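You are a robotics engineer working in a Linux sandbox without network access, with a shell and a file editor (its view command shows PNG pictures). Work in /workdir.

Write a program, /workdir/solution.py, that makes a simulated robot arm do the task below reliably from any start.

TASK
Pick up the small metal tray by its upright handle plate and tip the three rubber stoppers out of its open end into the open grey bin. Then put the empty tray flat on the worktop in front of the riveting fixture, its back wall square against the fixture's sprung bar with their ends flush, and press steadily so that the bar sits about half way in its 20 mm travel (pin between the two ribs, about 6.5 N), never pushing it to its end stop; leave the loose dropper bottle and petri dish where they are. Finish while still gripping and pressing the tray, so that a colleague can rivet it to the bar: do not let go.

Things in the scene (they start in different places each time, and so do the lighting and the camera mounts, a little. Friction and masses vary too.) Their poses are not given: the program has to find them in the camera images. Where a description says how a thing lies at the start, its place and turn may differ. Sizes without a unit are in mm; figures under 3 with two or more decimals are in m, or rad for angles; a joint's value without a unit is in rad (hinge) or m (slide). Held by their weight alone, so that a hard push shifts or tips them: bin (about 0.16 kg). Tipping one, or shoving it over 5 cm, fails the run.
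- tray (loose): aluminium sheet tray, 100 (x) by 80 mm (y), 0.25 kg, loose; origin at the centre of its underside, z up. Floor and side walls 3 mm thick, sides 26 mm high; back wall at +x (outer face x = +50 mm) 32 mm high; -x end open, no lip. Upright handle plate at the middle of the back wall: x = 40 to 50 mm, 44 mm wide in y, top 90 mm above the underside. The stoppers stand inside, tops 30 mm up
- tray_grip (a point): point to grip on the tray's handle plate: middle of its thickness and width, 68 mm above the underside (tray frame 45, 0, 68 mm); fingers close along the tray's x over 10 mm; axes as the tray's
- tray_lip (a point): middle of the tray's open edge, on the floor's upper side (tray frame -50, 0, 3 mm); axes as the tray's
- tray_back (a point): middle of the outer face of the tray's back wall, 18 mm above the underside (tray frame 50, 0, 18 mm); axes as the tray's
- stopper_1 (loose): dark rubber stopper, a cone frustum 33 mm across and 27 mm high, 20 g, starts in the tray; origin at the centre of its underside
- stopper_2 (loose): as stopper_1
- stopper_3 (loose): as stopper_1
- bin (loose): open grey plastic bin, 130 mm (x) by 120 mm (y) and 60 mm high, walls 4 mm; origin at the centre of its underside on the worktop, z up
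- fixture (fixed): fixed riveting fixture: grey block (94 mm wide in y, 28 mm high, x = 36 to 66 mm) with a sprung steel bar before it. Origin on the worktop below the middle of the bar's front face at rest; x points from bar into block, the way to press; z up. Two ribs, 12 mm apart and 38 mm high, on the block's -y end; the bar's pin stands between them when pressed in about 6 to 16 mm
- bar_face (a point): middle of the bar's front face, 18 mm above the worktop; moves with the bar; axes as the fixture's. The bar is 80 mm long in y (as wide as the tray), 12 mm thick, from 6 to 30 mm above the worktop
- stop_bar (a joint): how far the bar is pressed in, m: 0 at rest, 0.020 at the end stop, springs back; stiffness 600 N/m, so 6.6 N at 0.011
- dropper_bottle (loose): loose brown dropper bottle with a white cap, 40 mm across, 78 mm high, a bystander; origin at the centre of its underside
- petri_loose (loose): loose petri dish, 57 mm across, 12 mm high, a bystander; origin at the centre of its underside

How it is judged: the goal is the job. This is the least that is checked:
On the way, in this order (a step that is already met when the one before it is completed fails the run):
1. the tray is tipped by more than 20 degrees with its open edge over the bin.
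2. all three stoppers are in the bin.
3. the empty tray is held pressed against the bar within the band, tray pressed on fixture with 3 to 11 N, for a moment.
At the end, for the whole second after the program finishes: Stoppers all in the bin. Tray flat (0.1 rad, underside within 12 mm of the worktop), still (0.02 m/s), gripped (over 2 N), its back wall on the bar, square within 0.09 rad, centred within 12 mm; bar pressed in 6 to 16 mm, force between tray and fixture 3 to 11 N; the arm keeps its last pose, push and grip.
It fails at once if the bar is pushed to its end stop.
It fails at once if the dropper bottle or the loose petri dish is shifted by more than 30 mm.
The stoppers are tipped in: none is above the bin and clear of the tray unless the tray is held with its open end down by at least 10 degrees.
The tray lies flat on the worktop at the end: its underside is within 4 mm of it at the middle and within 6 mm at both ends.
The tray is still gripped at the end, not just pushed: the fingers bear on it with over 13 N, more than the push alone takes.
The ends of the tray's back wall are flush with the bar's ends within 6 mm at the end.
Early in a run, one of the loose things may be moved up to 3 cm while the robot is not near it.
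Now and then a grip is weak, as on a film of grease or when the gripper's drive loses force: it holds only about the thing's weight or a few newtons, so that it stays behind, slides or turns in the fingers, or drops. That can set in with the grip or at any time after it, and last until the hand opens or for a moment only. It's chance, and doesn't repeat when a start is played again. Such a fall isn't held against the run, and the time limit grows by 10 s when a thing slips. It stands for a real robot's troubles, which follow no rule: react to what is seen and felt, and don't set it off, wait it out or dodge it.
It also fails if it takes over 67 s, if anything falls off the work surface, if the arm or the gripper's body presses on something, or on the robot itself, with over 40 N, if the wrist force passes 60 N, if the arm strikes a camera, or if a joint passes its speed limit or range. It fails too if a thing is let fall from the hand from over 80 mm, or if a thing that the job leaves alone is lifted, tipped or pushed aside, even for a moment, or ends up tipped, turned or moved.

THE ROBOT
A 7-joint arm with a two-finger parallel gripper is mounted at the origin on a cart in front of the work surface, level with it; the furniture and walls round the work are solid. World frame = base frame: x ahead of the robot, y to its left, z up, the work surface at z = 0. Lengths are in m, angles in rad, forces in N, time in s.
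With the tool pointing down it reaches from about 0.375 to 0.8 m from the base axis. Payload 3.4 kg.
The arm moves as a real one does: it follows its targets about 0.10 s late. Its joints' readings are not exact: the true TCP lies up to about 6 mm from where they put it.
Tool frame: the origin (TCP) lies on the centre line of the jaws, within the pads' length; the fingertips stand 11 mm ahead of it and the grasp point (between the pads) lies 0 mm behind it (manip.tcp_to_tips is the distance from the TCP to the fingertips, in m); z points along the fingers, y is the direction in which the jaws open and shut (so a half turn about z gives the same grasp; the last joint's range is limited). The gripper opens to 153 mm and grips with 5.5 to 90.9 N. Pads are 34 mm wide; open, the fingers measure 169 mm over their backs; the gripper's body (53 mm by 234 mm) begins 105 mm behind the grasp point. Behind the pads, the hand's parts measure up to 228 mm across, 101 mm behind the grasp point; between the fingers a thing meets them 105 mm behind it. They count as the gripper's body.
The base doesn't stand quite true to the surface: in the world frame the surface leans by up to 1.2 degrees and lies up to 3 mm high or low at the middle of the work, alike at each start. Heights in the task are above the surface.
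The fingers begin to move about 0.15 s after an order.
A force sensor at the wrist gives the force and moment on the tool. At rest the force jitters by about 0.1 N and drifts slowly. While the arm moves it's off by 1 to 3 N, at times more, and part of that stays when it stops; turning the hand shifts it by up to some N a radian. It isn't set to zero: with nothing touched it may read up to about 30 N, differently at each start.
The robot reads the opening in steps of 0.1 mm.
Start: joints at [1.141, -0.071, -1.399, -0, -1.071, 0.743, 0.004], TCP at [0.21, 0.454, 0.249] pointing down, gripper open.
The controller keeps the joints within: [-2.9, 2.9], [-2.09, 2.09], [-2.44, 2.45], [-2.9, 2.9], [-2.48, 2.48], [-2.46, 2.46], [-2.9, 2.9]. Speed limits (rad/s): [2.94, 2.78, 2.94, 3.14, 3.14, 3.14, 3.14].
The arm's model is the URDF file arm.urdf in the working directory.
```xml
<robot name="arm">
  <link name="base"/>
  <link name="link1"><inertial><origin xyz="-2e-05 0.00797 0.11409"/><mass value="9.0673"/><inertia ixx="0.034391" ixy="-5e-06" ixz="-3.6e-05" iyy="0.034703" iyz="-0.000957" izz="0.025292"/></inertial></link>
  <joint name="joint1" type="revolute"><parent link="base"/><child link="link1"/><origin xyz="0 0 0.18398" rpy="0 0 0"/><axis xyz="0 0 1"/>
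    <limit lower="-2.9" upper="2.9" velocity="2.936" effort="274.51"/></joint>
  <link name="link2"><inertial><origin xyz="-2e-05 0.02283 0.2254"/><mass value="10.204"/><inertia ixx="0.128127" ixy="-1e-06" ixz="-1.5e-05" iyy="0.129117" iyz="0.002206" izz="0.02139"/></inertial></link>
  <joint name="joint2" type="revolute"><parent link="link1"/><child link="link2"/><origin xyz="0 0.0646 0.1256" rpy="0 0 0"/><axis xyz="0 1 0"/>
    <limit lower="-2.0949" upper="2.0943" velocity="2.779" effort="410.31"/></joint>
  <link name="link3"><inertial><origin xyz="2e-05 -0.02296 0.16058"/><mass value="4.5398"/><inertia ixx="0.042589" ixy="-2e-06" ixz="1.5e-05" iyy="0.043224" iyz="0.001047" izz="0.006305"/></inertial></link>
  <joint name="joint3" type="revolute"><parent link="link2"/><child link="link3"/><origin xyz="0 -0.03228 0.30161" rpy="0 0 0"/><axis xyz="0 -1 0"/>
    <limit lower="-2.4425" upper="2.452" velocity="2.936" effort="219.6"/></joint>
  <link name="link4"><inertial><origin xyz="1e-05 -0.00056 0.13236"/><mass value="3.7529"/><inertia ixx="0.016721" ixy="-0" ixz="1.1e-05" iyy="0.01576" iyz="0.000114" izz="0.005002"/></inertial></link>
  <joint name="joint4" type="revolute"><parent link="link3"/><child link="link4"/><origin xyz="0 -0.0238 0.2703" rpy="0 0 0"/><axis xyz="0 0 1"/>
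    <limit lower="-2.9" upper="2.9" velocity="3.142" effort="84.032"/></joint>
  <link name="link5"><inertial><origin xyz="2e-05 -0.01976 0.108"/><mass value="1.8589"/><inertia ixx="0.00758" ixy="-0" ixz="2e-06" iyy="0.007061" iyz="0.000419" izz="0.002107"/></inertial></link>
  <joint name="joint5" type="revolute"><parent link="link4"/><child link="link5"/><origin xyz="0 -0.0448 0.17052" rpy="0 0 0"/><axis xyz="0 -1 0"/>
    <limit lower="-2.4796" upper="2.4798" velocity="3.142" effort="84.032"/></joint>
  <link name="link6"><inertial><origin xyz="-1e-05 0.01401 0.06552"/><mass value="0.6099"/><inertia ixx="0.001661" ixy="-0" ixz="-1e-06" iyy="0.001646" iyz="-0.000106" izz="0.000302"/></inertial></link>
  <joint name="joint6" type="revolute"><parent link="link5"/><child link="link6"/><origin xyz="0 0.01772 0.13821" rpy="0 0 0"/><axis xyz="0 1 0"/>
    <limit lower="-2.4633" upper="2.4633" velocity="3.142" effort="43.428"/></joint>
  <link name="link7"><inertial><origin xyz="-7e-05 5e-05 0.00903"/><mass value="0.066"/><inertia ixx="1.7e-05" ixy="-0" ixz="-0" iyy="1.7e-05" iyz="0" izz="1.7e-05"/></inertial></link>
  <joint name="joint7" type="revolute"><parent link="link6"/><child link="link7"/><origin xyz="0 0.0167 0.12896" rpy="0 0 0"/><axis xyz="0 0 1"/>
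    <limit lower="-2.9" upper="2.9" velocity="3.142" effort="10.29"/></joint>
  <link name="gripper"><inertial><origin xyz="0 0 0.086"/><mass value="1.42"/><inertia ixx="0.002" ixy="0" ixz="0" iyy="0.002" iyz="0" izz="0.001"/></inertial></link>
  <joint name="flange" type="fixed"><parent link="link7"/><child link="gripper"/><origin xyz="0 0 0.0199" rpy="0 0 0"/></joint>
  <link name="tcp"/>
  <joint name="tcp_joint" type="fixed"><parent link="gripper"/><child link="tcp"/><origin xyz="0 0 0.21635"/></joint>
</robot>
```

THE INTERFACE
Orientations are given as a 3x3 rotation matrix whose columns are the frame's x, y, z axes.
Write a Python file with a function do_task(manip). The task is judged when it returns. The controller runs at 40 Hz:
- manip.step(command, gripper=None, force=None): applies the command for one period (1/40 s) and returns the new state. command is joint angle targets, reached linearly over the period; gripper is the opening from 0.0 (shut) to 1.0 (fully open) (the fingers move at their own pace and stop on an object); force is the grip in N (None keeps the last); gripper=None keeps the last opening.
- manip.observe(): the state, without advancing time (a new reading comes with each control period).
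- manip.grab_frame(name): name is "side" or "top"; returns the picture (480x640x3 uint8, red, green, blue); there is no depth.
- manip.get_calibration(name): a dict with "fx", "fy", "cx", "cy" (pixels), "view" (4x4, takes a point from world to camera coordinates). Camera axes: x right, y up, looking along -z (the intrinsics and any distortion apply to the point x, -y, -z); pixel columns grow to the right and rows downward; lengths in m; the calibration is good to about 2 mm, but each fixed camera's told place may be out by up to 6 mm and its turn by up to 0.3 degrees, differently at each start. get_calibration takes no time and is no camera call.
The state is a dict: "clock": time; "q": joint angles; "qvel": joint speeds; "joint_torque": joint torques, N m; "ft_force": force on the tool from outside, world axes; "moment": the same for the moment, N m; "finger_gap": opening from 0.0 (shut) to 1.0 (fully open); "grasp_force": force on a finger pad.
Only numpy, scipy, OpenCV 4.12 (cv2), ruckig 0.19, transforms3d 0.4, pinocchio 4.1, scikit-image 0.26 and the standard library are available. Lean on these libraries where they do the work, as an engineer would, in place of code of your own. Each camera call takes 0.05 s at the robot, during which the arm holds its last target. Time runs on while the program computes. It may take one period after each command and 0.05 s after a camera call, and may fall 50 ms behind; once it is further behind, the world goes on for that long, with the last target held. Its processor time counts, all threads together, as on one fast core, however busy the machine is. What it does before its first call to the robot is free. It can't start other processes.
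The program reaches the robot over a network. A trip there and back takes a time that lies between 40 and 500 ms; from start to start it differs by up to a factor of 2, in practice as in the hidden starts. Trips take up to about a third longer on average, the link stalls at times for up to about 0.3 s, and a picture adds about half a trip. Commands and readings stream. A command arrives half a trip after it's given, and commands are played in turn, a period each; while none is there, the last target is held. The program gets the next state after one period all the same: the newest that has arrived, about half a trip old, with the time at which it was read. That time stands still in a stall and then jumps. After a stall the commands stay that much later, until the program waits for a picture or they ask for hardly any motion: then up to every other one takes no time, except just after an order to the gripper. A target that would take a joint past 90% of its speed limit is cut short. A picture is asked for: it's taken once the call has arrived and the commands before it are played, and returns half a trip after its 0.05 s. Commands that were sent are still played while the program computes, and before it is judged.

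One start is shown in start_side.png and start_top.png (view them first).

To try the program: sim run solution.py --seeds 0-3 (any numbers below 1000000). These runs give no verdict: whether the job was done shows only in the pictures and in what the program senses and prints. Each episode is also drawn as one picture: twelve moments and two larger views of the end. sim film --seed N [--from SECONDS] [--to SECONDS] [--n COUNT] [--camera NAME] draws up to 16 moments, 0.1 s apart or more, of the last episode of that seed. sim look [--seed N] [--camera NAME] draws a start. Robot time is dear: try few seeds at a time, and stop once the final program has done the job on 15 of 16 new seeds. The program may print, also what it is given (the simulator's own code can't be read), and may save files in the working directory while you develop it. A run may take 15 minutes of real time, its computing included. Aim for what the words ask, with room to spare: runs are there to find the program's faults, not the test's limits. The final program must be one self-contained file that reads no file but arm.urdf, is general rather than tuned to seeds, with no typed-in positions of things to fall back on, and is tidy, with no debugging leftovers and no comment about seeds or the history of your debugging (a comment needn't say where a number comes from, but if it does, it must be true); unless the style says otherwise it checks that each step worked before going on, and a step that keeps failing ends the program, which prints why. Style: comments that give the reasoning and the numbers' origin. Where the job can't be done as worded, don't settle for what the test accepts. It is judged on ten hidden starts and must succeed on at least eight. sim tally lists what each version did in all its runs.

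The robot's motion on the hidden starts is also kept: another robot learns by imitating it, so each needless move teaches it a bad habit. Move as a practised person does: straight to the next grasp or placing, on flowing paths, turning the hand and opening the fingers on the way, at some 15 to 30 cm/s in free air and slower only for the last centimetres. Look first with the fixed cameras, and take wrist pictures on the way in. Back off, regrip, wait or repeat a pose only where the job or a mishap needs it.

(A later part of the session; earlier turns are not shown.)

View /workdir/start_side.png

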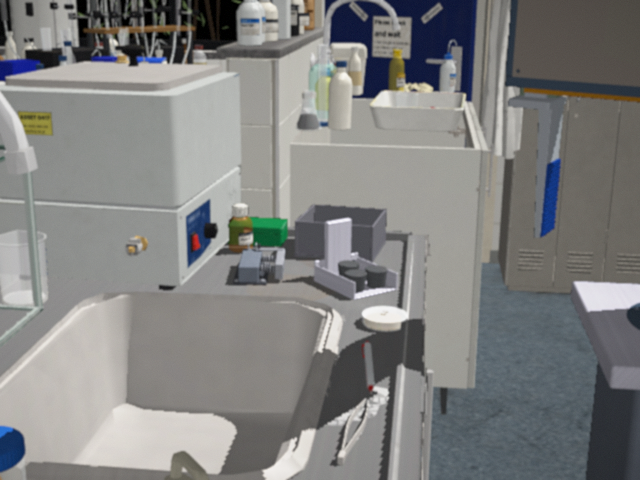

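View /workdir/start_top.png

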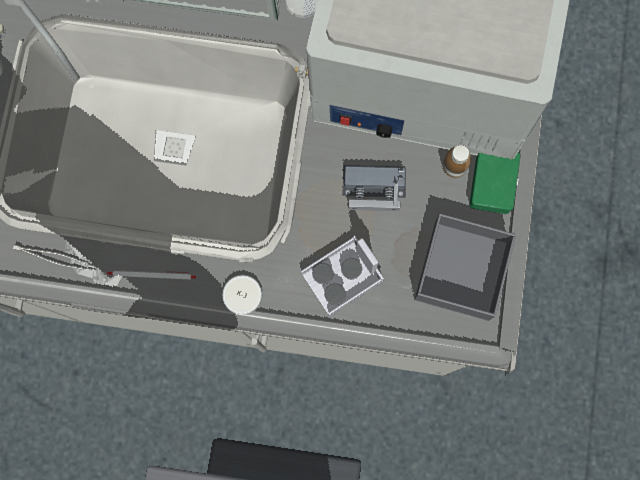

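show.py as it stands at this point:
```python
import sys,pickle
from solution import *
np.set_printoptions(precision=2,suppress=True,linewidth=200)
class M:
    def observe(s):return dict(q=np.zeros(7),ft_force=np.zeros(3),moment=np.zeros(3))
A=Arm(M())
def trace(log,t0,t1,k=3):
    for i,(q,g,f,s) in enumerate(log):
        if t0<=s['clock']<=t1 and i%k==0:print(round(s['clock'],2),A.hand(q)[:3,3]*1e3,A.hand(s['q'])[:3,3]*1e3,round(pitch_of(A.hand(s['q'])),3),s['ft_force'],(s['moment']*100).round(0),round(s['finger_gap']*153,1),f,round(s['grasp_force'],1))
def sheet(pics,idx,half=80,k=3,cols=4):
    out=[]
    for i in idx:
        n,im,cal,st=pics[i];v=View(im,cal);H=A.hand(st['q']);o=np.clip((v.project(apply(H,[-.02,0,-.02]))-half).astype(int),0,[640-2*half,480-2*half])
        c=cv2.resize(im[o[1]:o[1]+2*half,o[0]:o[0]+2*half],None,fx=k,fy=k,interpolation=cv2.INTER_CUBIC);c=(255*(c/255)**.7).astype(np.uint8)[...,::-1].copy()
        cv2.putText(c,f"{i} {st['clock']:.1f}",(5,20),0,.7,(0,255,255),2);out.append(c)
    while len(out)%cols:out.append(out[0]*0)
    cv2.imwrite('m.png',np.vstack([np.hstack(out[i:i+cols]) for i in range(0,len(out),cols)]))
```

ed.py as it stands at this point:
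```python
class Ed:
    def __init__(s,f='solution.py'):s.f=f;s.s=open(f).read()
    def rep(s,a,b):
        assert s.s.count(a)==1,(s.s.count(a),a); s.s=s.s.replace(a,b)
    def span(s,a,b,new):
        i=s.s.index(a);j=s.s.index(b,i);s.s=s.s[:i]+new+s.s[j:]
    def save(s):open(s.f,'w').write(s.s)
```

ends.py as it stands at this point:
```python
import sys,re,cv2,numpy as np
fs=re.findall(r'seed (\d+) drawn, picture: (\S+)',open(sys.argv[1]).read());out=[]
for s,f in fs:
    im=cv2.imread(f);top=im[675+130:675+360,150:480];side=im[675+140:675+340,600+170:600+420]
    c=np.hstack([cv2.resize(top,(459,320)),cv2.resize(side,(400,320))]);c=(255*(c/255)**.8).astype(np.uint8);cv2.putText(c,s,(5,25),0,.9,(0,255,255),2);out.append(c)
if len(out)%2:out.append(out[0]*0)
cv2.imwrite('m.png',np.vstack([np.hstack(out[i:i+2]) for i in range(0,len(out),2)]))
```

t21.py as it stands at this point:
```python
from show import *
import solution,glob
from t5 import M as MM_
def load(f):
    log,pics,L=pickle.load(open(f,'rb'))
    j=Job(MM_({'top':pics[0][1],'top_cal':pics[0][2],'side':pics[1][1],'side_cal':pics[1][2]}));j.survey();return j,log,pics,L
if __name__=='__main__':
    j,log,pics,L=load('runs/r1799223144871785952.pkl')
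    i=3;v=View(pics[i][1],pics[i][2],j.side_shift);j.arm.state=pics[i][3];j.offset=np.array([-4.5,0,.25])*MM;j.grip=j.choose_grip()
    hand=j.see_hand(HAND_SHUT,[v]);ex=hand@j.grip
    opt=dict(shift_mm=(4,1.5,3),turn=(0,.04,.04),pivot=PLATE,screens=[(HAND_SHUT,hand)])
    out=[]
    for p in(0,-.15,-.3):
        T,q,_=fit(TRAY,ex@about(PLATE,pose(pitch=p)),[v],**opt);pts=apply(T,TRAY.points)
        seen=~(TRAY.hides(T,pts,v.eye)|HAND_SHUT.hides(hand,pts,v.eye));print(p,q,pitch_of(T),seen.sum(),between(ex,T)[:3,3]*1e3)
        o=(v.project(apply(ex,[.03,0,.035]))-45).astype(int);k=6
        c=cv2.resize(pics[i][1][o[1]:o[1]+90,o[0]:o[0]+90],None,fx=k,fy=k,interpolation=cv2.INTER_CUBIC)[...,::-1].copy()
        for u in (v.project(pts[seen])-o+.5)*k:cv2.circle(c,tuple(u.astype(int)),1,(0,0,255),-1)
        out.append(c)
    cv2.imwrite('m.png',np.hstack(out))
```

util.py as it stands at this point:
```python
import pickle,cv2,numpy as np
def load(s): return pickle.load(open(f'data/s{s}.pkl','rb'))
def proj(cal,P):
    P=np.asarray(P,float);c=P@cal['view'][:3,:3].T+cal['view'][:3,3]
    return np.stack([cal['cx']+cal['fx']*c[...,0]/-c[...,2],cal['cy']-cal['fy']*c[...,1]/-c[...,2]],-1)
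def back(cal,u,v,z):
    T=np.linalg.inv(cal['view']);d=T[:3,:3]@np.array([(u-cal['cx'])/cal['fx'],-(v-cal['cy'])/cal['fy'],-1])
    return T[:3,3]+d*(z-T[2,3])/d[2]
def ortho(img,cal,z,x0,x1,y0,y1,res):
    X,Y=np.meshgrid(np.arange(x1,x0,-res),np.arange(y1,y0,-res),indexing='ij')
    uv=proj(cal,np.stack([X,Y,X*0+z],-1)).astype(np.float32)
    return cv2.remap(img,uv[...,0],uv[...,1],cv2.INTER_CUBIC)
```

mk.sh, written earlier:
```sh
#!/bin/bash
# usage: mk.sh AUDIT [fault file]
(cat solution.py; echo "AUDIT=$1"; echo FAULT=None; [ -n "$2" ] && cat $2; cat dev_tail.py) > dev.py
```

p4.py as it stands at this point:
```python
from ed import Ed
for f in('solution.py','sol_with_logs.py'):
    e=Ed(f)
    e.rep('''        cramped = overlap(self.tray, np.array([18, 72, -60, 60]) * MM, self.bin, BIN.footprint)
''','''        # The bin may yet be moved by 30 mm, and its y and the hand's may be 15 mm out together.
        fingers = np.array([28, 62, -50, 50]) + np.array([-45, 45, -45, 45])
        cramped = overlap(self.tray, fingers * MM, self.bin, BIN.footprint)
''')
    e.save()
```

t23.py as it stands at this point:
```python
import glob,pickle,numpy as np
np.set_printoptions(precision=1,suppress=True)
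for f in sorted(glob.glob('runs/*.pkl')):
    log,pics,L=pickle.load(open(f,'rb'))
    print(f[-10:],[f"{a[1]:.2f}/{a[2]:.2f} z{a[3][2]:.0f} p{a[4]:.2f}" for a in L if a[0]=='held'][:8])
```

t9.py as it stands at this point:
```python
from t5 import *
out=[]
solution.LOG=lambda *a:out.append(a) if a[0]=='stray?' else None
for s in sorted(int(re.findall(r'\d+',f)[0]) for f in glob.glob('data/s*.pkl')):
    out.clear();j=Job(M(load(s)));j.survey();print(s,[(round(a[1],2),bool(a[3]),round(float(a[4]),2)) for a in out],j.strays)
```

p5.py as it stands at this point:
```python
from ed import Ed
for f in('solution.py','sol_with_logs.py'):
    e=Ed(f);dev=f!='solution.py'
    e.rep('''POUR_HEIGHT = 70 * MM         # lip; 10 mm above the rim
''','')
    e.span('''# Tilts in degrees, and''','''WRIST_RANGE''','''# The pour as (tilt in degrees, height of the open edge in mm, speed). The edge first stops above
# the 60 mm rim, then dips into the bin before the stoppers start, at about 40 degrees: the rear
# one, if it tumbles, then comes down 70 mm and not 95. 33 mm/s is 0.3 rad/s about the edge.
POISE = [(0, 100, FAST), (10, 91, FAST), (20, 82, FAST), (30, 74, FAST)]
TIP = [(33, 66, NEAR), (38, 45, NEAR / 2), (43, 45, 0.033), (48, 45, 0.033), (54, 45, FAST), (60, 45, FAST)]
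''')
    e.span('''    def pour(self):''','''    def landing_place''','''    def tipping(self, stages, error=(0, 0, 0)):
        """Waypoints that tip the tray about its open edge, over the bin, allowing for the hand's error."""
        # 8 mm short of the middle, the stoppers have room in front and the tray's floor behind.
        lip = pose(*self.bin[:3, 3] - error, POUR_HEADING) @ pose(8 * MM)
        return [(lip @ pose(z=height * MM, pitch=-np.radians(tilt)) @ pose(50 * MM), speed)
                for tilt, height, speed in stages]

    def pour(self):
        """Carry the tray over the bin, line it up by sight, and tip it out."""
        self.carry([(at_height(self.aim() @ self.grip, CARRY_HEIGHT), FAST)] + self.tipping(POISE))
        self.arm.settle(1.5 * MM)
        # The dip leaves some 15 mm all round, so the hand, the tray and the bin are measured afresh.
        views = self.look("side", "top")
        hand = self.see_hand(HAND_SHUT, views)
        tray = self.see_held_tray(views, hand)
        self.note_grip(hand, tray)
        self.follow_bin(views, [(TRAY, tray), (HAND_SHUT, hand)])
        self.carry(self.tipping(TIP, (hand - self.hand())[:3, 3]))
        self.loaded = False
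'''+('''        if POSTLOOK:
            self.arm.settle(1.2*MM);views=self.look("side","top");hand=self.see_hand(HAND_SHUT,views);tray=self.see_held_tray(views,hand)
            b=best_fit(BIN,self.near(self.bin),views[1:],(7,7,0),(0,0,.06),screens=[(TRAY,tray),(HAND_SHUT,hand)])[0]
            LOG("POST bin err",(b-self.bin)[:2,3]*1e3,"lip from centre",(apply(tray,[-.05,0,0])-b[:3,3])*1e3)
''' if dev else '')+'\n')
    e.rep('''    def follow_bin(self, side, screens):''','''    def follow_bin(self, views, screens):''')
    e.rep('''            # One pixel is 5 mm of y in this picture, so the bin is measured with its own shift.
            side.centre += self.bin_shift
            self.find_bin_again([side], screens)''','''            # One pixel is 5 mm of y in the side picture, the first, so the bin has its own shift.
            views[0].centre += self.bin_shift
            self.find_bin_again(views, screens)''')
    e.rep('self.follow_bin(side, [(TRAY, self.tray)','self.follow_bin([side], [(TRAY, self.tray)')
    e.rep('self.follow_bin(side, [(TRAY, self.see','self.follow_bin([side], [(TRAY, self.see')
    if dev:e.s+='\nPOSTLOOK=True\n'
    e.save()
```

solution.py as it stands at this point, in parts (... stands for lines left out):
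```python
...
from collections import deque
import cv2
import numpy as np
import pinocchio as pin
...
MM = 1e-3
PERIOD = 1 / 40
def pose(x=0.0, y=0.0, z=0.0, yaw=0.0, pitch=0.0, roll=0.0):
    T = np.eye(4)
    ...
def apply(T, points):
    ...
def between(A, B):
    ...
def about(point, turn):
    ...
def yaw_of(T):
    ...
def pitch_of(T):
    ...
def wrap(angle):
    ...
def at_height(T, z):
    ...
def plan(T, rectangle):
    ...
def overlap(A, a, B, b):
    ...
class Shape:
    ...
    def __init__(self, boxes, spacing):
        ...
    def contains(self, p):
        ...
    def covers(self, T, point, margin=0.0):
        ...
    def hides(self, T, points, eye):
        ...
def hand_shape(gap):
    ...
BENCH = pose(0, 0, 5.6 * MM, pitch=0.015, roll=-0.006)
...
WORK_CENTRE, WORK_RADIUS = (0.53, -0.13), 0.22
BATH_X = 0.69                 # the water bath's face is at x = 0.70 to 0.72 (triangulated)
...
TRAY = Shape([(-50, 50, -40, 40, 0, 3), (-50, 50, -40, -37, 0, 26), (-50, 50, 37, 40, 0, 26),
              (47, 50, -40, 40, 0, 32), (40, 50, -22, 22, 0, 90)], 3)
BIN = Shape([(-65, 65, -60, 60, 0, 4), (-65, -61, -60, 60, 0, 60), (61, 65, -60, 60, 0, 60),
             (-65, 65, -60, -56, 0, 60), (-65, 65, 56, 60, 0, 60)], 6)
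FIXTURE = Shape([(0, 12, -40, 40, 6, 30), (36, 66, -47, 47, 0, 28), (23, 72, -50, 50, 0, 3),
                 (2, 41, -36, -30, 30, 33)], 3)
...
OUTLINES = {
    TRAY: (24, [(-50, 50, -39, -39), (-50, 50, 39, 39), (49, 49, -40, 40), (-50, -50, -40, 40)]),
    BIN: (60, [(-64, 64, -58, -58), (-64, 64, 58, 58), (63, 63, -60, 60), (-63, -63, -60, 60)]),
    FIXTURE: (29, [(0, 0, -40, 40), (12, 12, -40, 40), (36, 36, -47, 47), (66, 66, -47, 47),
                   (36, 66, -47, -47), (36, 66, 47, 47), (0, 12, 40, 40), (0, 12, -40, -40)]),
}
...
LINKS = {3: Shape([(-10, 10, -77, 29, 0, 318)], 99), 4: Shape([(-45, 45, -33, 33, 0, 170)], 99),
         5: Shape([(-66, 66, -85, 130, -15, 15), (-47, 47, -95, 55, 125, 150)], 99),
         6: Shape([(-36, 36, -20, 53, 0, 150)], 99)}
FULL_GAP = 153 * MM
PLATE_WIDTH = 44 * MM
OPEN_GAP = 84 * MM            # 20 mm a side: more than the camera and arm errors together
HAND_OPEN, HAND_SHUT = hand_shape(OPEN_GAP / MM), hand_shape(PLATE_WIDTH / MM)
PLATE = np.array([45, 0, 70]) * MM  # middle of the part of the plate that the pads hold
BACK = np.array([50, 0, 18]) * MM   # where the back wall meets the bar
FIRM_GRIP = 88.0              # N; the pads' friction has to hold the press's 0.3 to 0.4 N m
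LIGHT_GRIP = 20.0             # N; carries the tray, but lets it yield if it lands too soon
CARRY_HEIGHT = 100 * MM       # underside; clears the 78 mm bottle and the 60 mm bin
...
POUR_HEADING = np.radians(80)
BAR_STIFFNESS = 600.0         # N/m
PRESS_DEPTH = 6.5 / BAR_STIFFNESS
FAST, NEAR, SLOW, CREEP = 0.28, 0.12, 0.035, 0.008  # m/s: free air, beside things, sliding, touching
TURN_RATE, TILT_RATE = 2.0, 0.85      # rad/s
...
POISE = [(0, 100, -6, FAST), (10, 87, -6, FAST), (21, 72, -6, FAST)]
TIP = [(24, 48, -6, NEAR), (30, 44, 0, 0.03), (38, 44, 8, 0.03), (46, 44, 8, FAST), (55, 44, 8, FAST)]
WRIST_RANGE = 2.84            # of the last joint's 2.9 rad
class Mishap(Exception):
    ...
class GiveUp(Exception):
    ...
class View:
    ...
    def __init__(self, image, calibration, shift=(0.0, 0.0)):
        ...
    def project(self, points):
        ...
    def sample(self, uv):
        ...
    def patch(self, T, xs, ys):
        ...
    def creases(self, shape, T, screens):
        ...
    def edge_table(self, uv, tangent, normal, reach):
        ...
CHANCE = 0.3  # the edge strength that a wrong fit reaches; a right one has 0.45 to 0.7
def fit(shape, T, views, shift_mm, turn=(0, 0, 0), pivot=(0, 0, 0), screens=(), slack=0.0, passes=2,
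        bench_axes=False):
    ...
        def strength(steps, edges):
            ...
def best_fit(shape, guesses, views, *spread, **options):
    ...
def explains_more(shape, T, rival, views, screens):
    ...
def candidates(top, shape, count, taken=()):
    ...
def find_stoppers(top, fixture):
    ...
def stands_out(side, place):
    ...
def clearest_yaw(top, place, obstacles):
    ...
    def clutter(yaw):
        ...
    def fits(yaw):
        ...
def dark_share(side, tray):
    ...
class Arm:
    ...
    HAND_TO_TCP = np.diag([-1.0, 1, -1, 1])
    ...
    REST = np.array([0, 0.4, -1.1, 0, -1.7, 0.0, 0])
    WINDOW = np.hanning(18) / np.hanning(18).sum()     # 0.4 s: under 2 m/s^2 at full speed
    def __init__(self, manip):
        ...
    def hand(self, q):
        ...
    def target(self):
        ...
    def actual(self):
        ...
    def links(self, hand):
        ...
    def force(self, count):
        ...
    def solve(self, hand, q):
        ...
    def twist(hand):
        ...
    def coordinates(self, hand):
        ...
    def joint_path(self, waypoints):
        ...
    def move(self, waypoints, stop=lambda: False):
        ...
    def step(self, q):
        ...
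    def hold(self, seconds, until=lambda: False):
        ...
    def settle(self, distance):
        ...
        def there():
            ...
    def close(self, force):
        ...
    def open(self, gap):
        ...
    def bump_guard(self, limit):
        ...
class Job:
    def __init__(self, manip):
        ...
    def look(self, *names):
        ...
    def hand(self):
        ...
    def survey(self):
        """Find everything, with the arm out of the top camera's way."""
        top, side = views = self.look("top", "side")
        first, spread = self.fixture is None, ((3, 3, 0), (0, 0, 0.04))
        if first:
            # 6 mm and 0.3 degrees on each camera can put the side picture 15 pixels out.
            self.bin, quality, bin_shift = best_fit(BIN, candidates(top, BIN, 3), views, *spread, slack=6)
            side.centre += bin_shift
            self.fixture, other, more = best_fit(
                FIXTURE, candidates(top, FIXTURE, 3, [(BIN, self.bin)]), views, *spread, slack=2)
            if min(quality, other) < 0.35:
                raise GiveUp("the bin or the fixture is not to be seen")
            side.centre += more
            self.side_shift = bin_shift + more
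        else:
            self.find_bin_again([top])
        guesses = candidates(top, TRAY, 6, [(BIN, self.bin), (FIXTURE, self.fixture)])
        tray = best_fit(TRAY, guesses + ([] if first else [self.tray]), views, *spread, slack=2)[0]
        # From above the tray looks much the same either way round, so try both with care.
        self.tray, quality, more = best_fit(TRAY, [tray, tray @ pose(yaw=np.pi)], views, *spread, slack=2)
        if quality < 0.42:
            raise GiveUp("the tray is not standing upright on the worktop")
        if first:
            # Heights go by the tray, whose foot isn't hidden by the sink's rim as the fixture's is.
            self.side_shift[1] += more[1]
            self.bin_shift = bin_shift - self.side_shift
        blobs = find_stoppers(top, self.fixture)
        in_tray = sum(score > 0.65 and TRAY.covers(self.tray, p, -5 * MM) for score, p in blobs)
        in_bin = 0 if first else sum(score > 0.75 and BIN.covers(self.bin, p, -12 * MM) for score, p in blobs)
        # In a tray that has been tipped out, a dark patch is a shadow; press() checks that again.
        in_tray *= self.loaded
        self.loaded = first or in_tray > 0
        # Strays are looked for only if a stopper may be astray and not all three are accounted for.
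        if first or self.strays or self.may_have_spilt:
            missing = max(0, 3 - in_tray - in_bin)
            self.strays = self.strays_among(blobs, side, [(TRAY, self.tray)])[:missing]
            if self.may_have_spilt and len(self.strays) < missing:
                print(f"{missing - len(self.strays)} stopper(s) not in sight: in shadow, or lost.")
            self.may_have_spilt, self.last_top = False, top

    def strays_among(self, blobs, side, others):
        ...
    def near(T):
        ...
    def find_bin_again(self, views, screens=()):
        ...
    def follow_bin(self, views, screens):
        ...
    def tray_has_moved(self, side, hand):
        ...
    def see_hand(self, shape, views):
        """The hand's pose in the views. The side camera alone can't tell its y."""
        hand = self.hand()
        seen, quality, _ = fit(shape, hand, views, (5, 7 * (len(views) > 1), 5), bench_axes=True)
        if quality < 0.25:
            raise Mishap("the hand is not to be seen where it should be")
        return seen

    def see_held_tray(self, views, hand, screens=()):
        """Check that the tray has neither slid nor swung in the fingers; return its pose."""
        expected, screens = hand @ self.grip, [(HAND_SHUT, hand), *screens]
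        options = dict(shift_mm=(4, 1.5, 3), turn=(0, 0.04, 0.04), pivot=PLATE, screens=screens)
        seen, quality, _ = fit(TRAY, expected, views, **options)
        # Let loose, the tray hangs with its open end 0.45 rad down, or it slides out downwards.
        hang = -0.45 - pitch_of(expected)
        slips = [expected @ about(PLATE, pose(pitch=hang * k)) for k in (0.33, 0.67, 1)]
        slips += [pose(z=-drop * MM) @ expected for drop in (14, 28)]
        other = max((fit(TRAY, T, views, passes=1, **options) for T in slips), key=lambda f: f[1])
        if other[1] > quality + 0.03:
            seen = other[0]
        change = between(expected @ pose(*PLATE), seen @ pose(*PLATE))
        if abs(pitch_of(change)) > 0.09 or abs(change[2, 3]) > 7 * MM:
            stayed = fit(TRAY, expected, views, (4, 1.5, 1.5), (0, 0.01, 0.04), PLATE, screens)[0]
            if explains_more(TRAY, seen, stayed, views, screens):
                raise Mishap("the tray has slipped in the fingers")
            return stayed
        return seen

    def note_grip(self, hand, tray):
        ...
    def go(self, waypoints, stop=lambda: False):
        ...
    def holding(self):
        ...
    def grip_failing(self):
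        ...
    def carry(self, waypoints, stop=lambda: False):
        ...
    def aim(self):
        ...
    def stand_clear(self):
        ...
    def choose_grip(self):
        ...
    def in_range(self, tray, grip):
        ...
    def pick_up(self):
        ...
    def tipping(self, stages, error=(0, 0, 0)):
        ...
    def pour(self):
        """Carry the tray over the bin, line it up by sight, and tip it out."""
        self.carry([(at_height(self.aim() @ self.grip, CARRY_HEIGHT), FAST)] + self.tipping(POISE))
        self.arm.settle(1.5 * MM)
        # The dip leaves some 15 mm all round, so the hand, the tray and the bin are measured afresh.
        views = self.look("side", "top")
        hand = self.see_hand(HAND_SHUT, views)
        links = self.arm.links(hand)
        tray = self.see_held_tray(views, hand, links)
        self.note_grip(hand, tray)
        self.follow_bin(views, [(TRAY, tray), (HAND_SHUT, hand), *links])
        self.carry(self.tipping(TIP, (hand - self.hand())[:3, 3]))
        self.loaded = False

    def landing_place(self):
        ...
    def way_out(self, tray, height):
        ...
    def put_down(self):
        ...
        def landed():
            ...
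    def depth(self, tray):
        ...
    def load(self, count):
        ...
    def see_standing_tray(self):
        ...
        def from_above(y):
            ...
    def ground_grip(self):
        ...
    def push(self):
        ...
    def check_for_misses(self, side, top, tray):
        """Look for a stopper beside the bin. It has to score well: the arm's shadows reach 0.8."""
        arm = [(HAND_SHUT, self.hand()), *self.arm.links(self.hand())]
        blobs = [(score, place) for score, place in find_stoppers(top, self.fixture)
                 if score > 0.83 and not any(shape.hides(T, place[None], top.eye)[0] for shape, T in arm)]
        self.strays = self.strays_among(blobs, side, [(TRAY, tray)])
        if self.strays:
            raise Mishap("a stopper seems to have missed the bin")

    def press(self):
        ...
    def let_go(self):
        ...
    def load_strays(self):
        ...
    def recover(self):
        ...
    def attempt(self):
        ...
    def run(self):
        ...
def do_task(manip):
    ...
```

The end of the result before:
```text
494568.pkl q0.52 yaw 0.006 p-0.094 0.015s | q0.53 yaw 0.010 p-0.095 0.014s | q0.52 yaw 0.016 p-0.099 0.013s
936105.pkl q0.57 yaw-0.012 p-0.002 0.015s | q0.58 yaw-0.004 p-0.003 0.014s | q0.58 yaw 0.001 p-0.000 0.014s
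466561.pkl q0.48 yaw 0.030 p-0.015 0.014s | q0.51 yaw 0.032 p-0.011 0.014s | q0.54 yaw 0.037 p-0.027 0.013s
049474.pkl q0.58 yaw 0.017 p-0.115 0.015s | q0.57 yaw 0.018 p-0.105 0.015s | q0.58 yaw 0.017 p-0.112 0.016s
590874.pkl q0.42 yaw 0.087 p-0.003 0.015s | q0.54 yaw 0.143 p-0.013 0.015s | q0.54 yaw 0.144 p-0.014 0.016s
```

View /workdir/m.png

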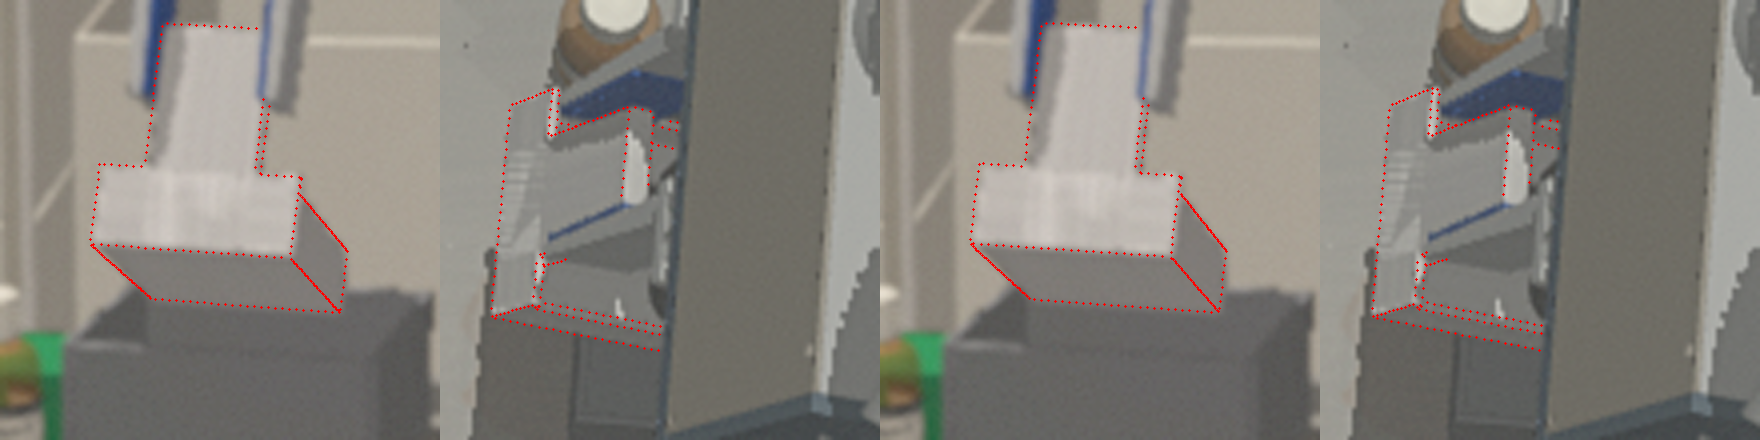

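```bash
cd /workdir && python - <<'E'
from show import *
for f in('runs/r1799225271799494568.pkl','runs/r1799224972893590874.pkl'):
    log=pickle.load(open(f,'rb'))[0];print([(round(s['clock'],2),round(s['grasp_force']),round(s['finger_gap']*153,1)) for *_,s in log if 4.9<s['clock']<7.9][::3])
trace(pickle.load(open('runs/r1799225271799494568.pkl','rb'))[0],5.6,12,8)
E
```

```text
[(4.91, 1, 47.2), (4.98, 88, 43.4), (5.06, 88, 43.3), (5.13, 88, 43.3), (5.21, 88, 43.3), (5.28, 88, 43.3), (5.36, 88, 43.3), (5.43, 88, 43.3), (5.51, 88, 43.3), (5.83, 88, 43.3), (5.9, 88, 43.3), (5.97, 88, 43.3), (6.05, 88, 43.3), (6.12, 88, 43.3), (6.2, 88, 43.3), (6.28, 88, 43.4), (6.35, 88, 43.3), (6.42, 88, 43.3), (6.5, 88, 43.3), (6.58, 88, 43.3), (6.65, 88, 43.3), (6.72, 88, 43.3), (6.8, 88, 43.3), (6.88, 88, 43.3), (6.95, 88, 43.3), (7.03, 88, 43.3), (7.1, 88, 43.3), (7.17, 88, 43.3), (7.25, 88, 43.3), (7.33, 88, 43.3), (7.4, 88, 43.3), (7.47, 88, 43.3), (7.55, 88, 43.3), (7.62, 88, 43.3), (7.7, 88, 43.3)]
[(4.92, 0, 52.8), (4.99, 88, 43.4), (5.07, 88, 43.3), (5.14, 88, 43.3), (5.22, 88, 43.3), (5.29, 88, 43.3), (5.37, 88, 43.3), (5.44, 88, 43.3), (5.52, 88, 43.3), (5.84, 88, 43.3), (5.92, 88, 43.3), (5.99, 88, 43.3), (6.07, 88, 43.3), (6.14, 88, 43.3), (6.22, 88, 43.3), (6.29, 88, 43.3), (6.37, 88, 43.3), (6.44, 88, 43.3), (6.52, 88, 43.3), (6.59, 88, 43.3), (6.67, 88, 43.3), (6.74, 88, 43.3), (6.82, 88, 43.3), (6.89, 88, 43.3), (6.97, 88, 43.3), (7.04, 88, 43.3), (7.12, 88, 43.3), (7.19, 88, 43.3), (7.27, 88, 43.3), (7.34, 88, 43.3), (7.42, 88, 43.3), (7.49, 88, 43.3), (7.57, 88, 43.3), (7.64, 88, 43.3), (7.72, 88, 43.3), (7.79, 88, 43.3), (7.87, 88, 43.3)]
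5.8 [ 525.68 -112.55  100.23] [ 524.77 -112.53   99.6 ] 0.002 [ 2.57 -1.06 -1.7 ] [ -2. -10.   2.] 43.3 88.0 88.0
6.0 [ 525.66 -112.54  110.86] [ 524.57 -112.31   99.43] 0.002 [ 3.17 -1.41 -1.82] [ -3. -18.   3.] 43.3 88.0 88.0
6.2 [ 526.52 -114.24  155.28] [ 521.54 -111.65  115.92] 0.01 [ 2.92 -1.95 -3.74] [-1. -8.  2.] 43.3 88.0 88.0
6.4 [ 534.26 -129.85  170.21] [ 529.36 -115.49  164.38] -0.005 [ 2.53 -0.    1.41] [12. -8. -1.] 43.3 88.0 88.0
6.6 [ 544.82 -151.12  170.23] [ 538.66 -133.25  174.65] -0.005 [ 2.85 -2.21 -1.67] [ 0. -7.  2.] 43.3 88.0 88.0
6.8 [ 554.91 -172.12  170.32] [ 547.03 -154.61  171.36] -0.001 [ 2.52 -2.2  -1.54] [-0. -9.  1.] 43.3 88.0 88.0
7.0 [ 557.48 -188.94  171.62] [ 556.89 -174.19  172.06] -0.019 [ 4.36 -1.75 -1.15] [ -5. -17.   3.] 43.3 88.0 88.0
7.2 [ 554.89 -204.06  171.88] [ 557.84 -188.54  174.07] -0.148 [ 4.29 -1.87 -0.79] [-25.  -6.   1.] 43.3 88.0 88.0
7.4 [ 553.43 -212.34  171.32] [ 554.2  -208.26  173.57] -0.304 [ 3.65 -3.25 -1.69] [-72.   5.  -0.] 43.3 88.0 88.0
7.6 [ 553.38 -212.61  171.3 ] [ 552.44 -216.15  170.63] -0.363 [ 3.16 -3.32 -2.54] [-91.  11.   0.] 43.3 88.0 88.0
8.22 [ 553.39 -212.56  171.38] [ 553.34 -212.12  171.41] -0.366 [ 3.39 -1.92 -1.63] [-78.   6.  -0.] 43.3 88.0 88.0
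8.42 [ 554.43 -206.64  181.36] [ 553.18 -212.47  171.4 ] -0.364 [ 2.95 -2.06 -2.14] [-77.   9.   0.] 43.3 88.0 88.0
8.62 [ 557.07 -191.66  195.15] [ 553.26 -207.57  183.18] -0.272 [ 3.6  -3.06 -2.66] [-69.   9.   1.] 43.3 88.0 88.0
8.82 [ 557.23 -171.45  186.65] [ 559.84 -189.58  197.5 ] -0.106 [ 4.66 -2.05  0.15] [-24. -12.  -1.] 43.3 88.0 88.0
9.02 [ 551.22 -134.72  185.24] [ 556.57 -160.61  186.4 ] -0.008 [ 2.91 -2.35 -2.63] [ -1. -10.   1.] 43.3 88.0 88.0
9.22 [544.38 -95.63 185.24] [ 550.03 -124.56  185.36] -0.0 [ 1.92 -3.15 -1.55] [ -3. -11.   1.] 43.3 88.0 88.0
9.42 [538.06 -59.67 183.32] [543.11 -86.81 185.89] -0.001 [ 0.71 -1.38 -2.  ] [ -2. -10.   2.] 43.3 88.0 88.0
9.62 [536.25 -49.27 165.7 ] [538.3  -54.08 182.39] -0.003 [ 1.77  0.63 -1.01] [20. -8. -1.] 43.3 88.0 88.0
9.82 [536.24 -49.25 141.71] [536.88 -47.97 162.25] -0.003 [ 2.57 -0.86 -1.2 ] [ -2. -12.   3.] 43.3 88.0 88.0
10.02 [536.25 -49.26 120.4 ] [535.74 -49.52 135.84] 0.001 [ 2.66 -1.38 -1.48] [ -4. -11.   3.] 43.3 88.0 88.0
10.22 [536.25 -49.26 115.24] [534.89 -49.52 116.72] 0.004 [ 2.6  -1.06 -2.61] [ -4. -12.   3.] 43.3 88.0 88.0
10.42 [537.19 -49.2  114.04] [536.19 -49.52 114.95] 0.001 [ 2.93 -1.1  -1.41] [ -4. -15.   2.] 43.9 8.0 8.0
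10.62 [543.15 -48.85 106.36] [538.92 -49.72 114.05] -0.003 [ 2.27 -1.11 -0.77] [-5. -8.  2.] 43.9 8.0 8.0
10.82 [550.5  -48.41  96.89] [545.09 -49.06 104.2 ] -0.001 [ 2.82 -0.91 -1.46] [ -4. -11.   2.] 43.9 8.0 8.0
11.02 [557.85 -47.98  87.41] [552.52 -48.36  94.2 ] -0.0 [ 2.79 -0.97 -1.72] [ -4. -12.   2.] 43.9 8.0 8.0
11.22 [565.21 -47.55  77.95] [560.02 -47.87  85.22] -0.001 [ 4.24 -0.59  1.18] [  3. -25.   1.] 43.9 8.0 8.0
11.42 [570.61 -47.23  70.99] [567.46 -47.35  76.14] -0.001 [ 3.93 -0.93  1.23] [ -1. -28.   3.] 43.9 8.0 8.0
11.62 [571.19 -47.19  70.24] [570.47 -46.95  71.04] 0.002 [ 1.18 -0.17 12.88] [10. 43.  2.] 44.0 8.0 8.0
11.82 [571.19 -47.19  70.24] [570.79 -46.94  70.95] 0.001 [ 2.63 -0.79  2.02] [-2. -3.  1.] 44.2 8.0 0.0
```

```bash
cd /workdir && cat > p7.py <<'E'
from ed import Ed
for f in('solution.py','sol_with_logs.py'):
    e=Ed(f)
    e.rep('''def see_held_tray(self, views, hand, screens=()):
        """Check that the tray has neither slid nor swung in the fingers; return its pose."""''','''def see_held_tray(self, views, hand, screens=(), swing=0.09):
        """Check that the tray has neither slid nor swung (rad) in the fingers; return its pose."""''')
    e.rep('abs(pitch_of(change)) > 0.09 or','abs(pitch_of(change)) > swing or')
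    e.rep('''        tray = self.see_held_tray(views, hand, links)
''','''        tray = self.see_held_tray(views, hand, links, swing=0.06)  # hanging loose, it would be 0.08 out
''')
    e.rep('''        in_tray = sum(score > 0.65 and TRAY''','''        # In a tray that has been tipped out, a dark patch is more likely a shadow.
        least = 0.65 if self.loaded else 0.85
        in_tray = sum(score > least and TRAY''')
    e.rep('''        # In a tray that has been tipped out, a dark patch is a shadow; press() checks that again.
        in_tray *= self.loaded
''','')
    e.rep('''        """Look for a stopper beside the bin. It has to score well: the arm's shadows reach 0.8."""''','''        """Look for a stopper beside the bin. It has to score well: the arm and its shadow reach 0.8."""''')
    e.rep('''                 if score > 0.83 and not any(shape.hides(T, place[None], top.eye)[0] for shape, T in arm)]''','''                 if score > 0.83 and BIN.covers(self.bin, place, 80 * MM)
                 and not any(shape.hides(T, place[None], top.eye)[0] for shape, T in arm)]''')
    e.save()
E
python p7.py; awk 'length>120{print FNR": "length}' solution.py; diff v20.py solution.py; grep -c "POSTLOOK\|LOG(" solution.py
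```

```bash
cd /workdir && sim run solution.py --seeds 600-605 | tee o1.txt | grep -v drawn; python ends.py o1.txt; sim tally | grep stands
```

View /workdir/m.png

```text
168d167
< POUR_HEIGHT = 70 * MM         # lip; 10 mm above the rim
174,176c173,178
< # Tilts in degrees, and the speed up to each. The stoppers start at about 40 degrees; if the slope
< # grew fast then, they would tumble off it in a leap. 22 mm/s is 0.2 rad/s about the open edge.
< POUR = [(0, FAST), (10, FAST), (20, FAST), (30, FAST), (35, FAST), (42, 0.022), (48, 0.022), (54, FAST), (60, FAST)]
---
> # The pour: tilt in degrees, the open edge's height and its distance short of the bin's middle in
> # mm, and speed. The stoppers slide at about 30 degrees. Before that the edge dips below the 60 mm
> # rim, so that the rear one comes down about 70 mm in all, slide included. At first the edge is
> # past the middle to keep the floor off the near rim; it draws back to make room for the stoppers.
> POISE = [(0, 100, -6, FAST), (10, 87, -6, FAST), (21, 72, -6, FAST)]
> TIP = [(24, 48, -6, NEAR), (30, 44, 0, 0.03), (38, 44, 8, 0.03), (46, 44, 8, FAST), (55, 44, 8, FAST)]
627c629,631
<         in_tray = sum(score > 0.65 and TRAY.covers(self.tray, p, -5 * MM) for score, p in blobs)
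---
>         # In a tray that has been tipped out, a dark patch is more likely a shadow.
>         least = 0.65 if self.loaded else 0.85
>         in_tray = sum(score > least and TRAY.covers(self.tray, p, -5 * MM) for score, p in blobs)
629,630d632
<         # In a tray that has been tipped out, a dark patch is a shadow; press() checks that again.
<         in_tray *= self.loaded
659c661
<     def follow_bin(self, side, screens):
---
>     def follow_bin(self, views, screens):
662,664c664,666
<             # One pixel is 5 mm of y in this picture, so the bin is measured with its own shift.
<             side.centre += self.bin_shift
<             self.find_bin_again([side], screens)
---
>             # One pixel is 5 mm of y in the side picture, the first, so the bin has its own shift.
>             views[0].centre += self.bin_shift
>             self.find_bin_again(views, screens)
681,682c683,684
<     def see_held_tray(self, views, hand, screens=()):
<         """Check that the tray has neither slid nor swung in the fingers; return its pose."""
---
>     def see_held_tray(self, views, hand, screens=(), swing=0.09):
>         """Check that the tray has neither slid nor swung (rad) in the fingers; return its pose."""
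694c696
<         if abs(pitch_of(change)) > 0.09 or abs(change[2, 3]) > 7 * MM:
---
>         if abs(pitch_of(change)) > swing or abs(change[2, 3]) > 7 * MM:
771c773
<         self.follow_bin(side, [(TRAY, self.tray), (HAND_OPEN, hand)])
---
>         self.follow_bin([side], [(TRAY, self.tray), (HAND_OPEN, hand)])
785c787,793
<         self.follow_bin(side, [(TRAY, self.see_held_tray([side], hand)), (HAND_SHUT, hand)])
---
>         self.follow_bin([side], [(TRAY, self.see_held_tray([side], hand)), (HAND_SHUT, hand)])
> 
>     def tipping(self, stages, error=(0, 0, 0)):
>         """Waypoints that tip the tray about its open edge, over the bin, allowing for the hand's error."""
>         middle = pose(*self.bin[:3, 3] - error, POUR_HEADING)
>         return [(middle @ pose(short * MM, 0, height * MM, pitch=-np.radians(tilt)) @ pose(50 * MM), speed)
>                 for tilt, height, short, speed in stages]
788,798c796,799
<         """Carry the tray over the bin and tip it about its open edge."""
<         start = self.aim() @ self.grip
<         # The stoppers fly forwards, so the open edge stops short of the middle. That leaves
<         # room on all sides even if the bin is moved by 3 cm after the last look.
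<         lip = pose(*self.bin[:2, 3], 0, POUR_HEADING) @ pose(17 * MM)
<         path = [(at_height(start, CARRY_HEIGHT), FAST)]
<         for tilt, speed in POUR:
<             height = np.interp(tilt, (0, 30), (CARRY_HEIGHT, POUR_HEIGHT))
<             path.append((lip @ pose(z=height, pitch=-np.radians(tilt)) @ pose(50 * MM), speed))
<         self.carry(path)
<         self.arm.settle(1.2 * MM)
---
>         """Carry the tray over the bin, line it up by sight, and tip it out."""
>         self.carry([(at_height(self.aim() @ self.grip, CARRY_HEIGHT), FAST)] + self.tipping(POISE))
>         self.arm.settle(1.5 * MM)
>         # The dip leaves some 15 mm all round, so the hand, the tray and the bin are measured afresh.
801c802,803
<         tray = self.see_held_tray(views, hand)
---
>         links = self.arm.links(hand)
>         tray = self.see_held_tray(views, hand, links, swing=0.06)  # hanging loose, it would be 0.08 out
802a805,806
>         self.follow_bin(views, [(TRAY, tray), (HAND_SHUT, hand), *links])
>         self.carry(self.tipping(TIP, (hand - self.hand())[:3, 3]))
804,808d807
<         self.find_bin_again(views[1:], [(TRAY, tray), (HAND_SHUT, hand)])
<         # With the hand leaning out, a stopper that had missed the bin would show. It has to score
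<         # well, because a patch of shadow framed by the fingers reaches 0.8.
<         blobs = [blob for blob in find_stoppers(views[1], self.fixture) if blob[0] > 0.83]
<         self.strays = self.strays or self.strays_among(blobs, views[0], [(TRAY, tray)])
898c897
<         return self.hand() @ self.grip, side
---
>         return self.hand() @ self.grip, views
937a937,946
>     def check_for_misses(self, side, top, tray):
>         """Look for a stopper beside the bin. It has to score well: the arm and its shadow reach 0.8."""
>         arm = [(HAND_SHUT, self.hand()), *self.arm.links(self.hand())]
>         blobs = [(score, place) for score, place in find_stoppers(top, self.fixture)
>                  if score > 0.83 and BIN.covers(self.bin, place, 80 * MM)
>                  and not any(shape.hides(T, place[None], top.eye)[0] for shape, T in arm)]
>         self.strays = self.strays_among(blobs, side, [(TRAY, tray)])
>         if self.strays:
>             raise Mishap("a stopper seems to have missed the bin")
> 
940c949
<         tray, side = self.see_standing_tray()
---
>         tray, (side, top) = self.see_standing_tray()
943a953
>         self.check_for_misses(side, top, tray)
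1033c1043
<         print("Letting go:", "a stopper seems to lie on the worktop." if self.strays else "the last joint has run out.")
---
>         print("Letting go:", "a stopper has to be fetched." if self.strays else "the last joint has run out.")
0
```

```text
seed 600: ran (53.18 s, 2.28 s of it while the program computed)
  peaks (forces smoothed over 0.04 s; joint_speed as a share of its limit): {'wrist_N': 15.66, 'joint_speed': 0.74}
  printed:
    Stopping: six tries were not enough.
seed 601: ran (16.43 s, 1.0 s of it while the program computed)
  peaks (forces smoothed over 0.04 s; joint_speed as a share of its limit): {'wrist_N': 17.12, 'joint_speed': 0.66}
  printed:
    Holding the tray on the bar: 9.1 mm in, 6.7 N, -0.2 mm from flush.
seed 602: ran (17.29 s, 1.11 s of it while the program computed)
  peaks (forces smoothed over 0.04 s; joint_speed as a share of its limit): {'wrist_N': 17.52, 'joint_speed': 0.67}
  printed:
    Holding the tray on the bar: 7.8 mm in, 7.1 N, -0.3 mm from flush.
seed 603: ran (18.93 s, 1.19 s of it while the program computed)
  peaks (forces smoothed over 0.04 s; joint_speed as a share of its limit): {'wrist_N': 29.3, 'joint_speed': 0.74}
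  printed:
    Holding the tray on the bar: 10.9 mm in, 6.7 N, -0.0 mm from flush.
seed 604: ran (17.36 s, 1.05 s of it while the program computed)
  peaks (forces smoothed over 0.04 s; joint_speed as a share of its limit): {'wrist_N': 16.31, 'joint_speed': 0.74}
  printed:
    Holding the tray on the bar: 10.0 mm in, 6.4 N, -1.0 mm from flush.
seed 605: ran (18.15 s, 0.99 s of it while the program computed)
  peaks (forces smoothed over 0.04 s; joint_speed as a share of its limit): {'wrist_N': 7.67, 'joint_speed': 0.67}
  printed:
    Holding the tray on the bar: 8.8 mm in, 7.0 N, -0.3 mm from flush.
6 run
version 23, solution.py as it stands: 6 runs, on seeds 600-605; peak wrist force 29 N, highest fall 32 mm, largest shift of a thing to be left alone 0 mm
```

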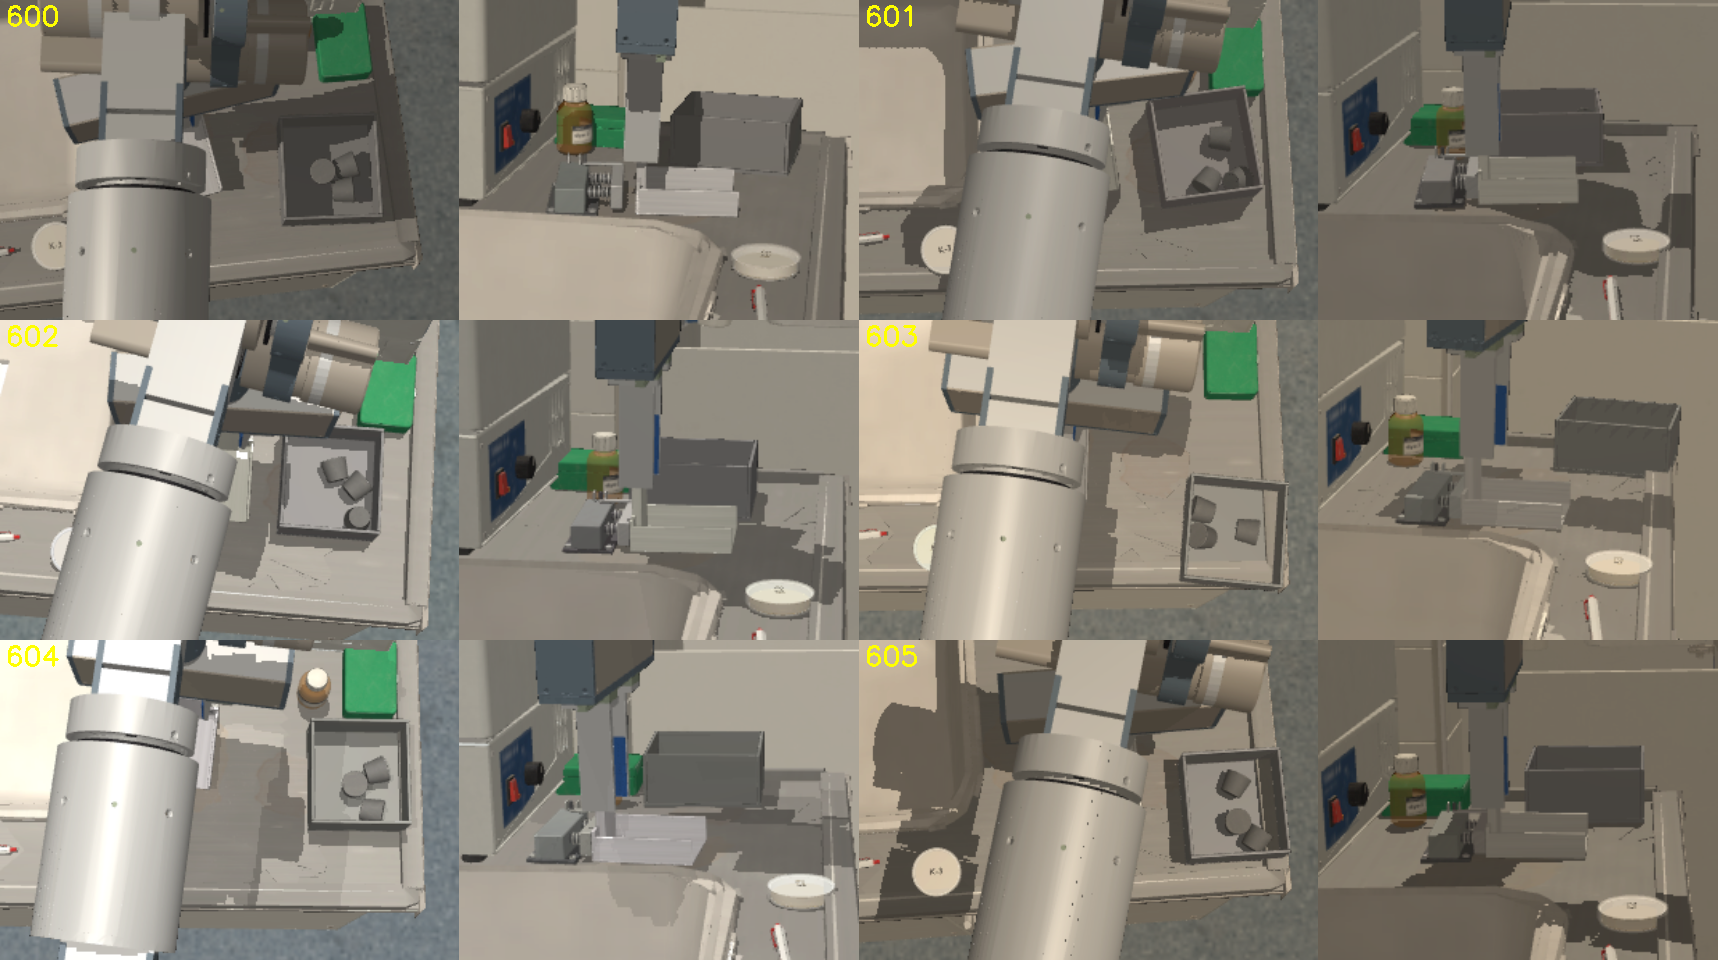

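```bash
cd /workdir && sed -i 's/^POSTLOOK=True/POSTLOOK=False/' sol_with_logs.py; LIMIT=14.6 ./mk.sh 0; sim run dev.py --seeds 600 | tail -9; cat > t36.py <<'E'
from t21 import *
from util import load as uload
import re
def feats(side,T):
    op=side.patch(T@pose(z=26*MM),np.arange(-42,36,2)*MM,np.arange(-24,32,4)*MM).mean(2)
    wall=np.median(side.patch(T@pose(y=40*MM,roll=np.pi/2),np.arange(-42,42,4)*MM,np.arange(12,22,2)*MM));whole=np.median(np.log(side.image[::8,::8]))
    p=np.percentile(op,10);return p-wall,p-whole,p,whole
def crop(v,T):
    o=(v.project(apply(T,[0,0,.025]))-[45,30]).astype(int);return cv2.resize(np.uint8(v.image[o[1]:o[1]+60,o[0]:o[0]+90]-15),None,fx=2.4,fy=2.4,interpolation=cv2.INTER_CUBIC)[...,::-1]
E_,F_,C=[],[],[]
for f in sorted(glob.glob('runs/*.pkl')):
    j,log,pics,L=load(f)
    for i in range(2,len(pics)-1):
        st=pics[i+1][3];H=A.hand(st['q'])
        if pics[i][0]=='side' and pics[i+1][0]=='top' and st['clock']-pics[i][3]['clock']<.3 and H[2,3]<.085:
            side=View(pics[i][1],pics[i][2],j.side_shift);T=fit(TRAY,j.fixture@pose(-.062),[side],(5,2,1),(0,0,.02))[0];E_.append(feats(side,T));C.append(crop(side,T));break
print('empty\n',np.array(E_).T)
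for s in sorted(int(re.findall(r'\d+',f)[0]) for f in glob.glob('data/s*.pkl')):
    d=uload(s);j=Job(MM_(d));j.survey();v=View(d['side'],d['side_cal'],j.side_shift)
    if abs(yaw_of(j.tray))<.9:F_.append(feats(v,j.tray));C.append(crop(v,j.tray))
print('loaded\n',np.array(F_).T)
while len(C)%8:C.append(C[0]*0)
cv2.imwrite('m.png',np.vstack([np.hstack(C[i:i+8]) for i in range(0,len(C),8)]))
E
OMP_NUM_THREADS=1 python t36.py
```

View /workdir/m.png

```text
    12.92 hand 0.538 [-1.162  0.     1.551] [-11.249   0.      0.408]
    12.92 held 0.571 0.543 [-2.436  2.183 -1.   ] 0.004 0.002 yaw -0.008
    12.92 sideways [(0.68, -7.3), (0.83, -1.6), (0.83, -1.2), (0.75, 4.4), (0.72, 4.6)] 1.776
    12.92 dark 0.179 depth -0.013
    Stopping dev time limit
    14.62 finished False
    runs/r1799225477136521457.pkl
seed 600 drawn, picture: /workdir/pics/film_113_600.png
1 run
empty
 [[-0.025 -0.005 -0.006 -0.264 -0.263 -0.029 -0.086 -0.012 -0.015 -0.185 -0.064 -0.776]
 [ 0.101  0.075  0.06  -0.082 -0.077  0.189  0.151  0.063  0.075  0.003 -0.027 -0.424]
 [ 4.968  5.086  5.071  4.672  4.677  5.025  4.995  4.883  4.958  4.831  4.801  4.466]
 [ 4.868  5.011  5.011  4.754  4.754  4.836  4.844  4.82   4.883  4.828  4.828  4.89 ]]
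loaded
 [[-0.594 -0.823 -0.63  -0.656 -0.627 -0.594 -1.128 -0.628 -1.021 -0.861]
 [-0.643 -0.608 -0.696 -0.621 -0.629 -0.493 -0.647 -0.514 -0.577 -0.616]
 [ 4.262  4.312  4.108  4.223  4.341  4.434  4.157  4.257  4.259  4.155]
 [ 4.905  4.92   4.804  4.844  4.97   4.927  4.804  4.771  4.836  4.771]]
```

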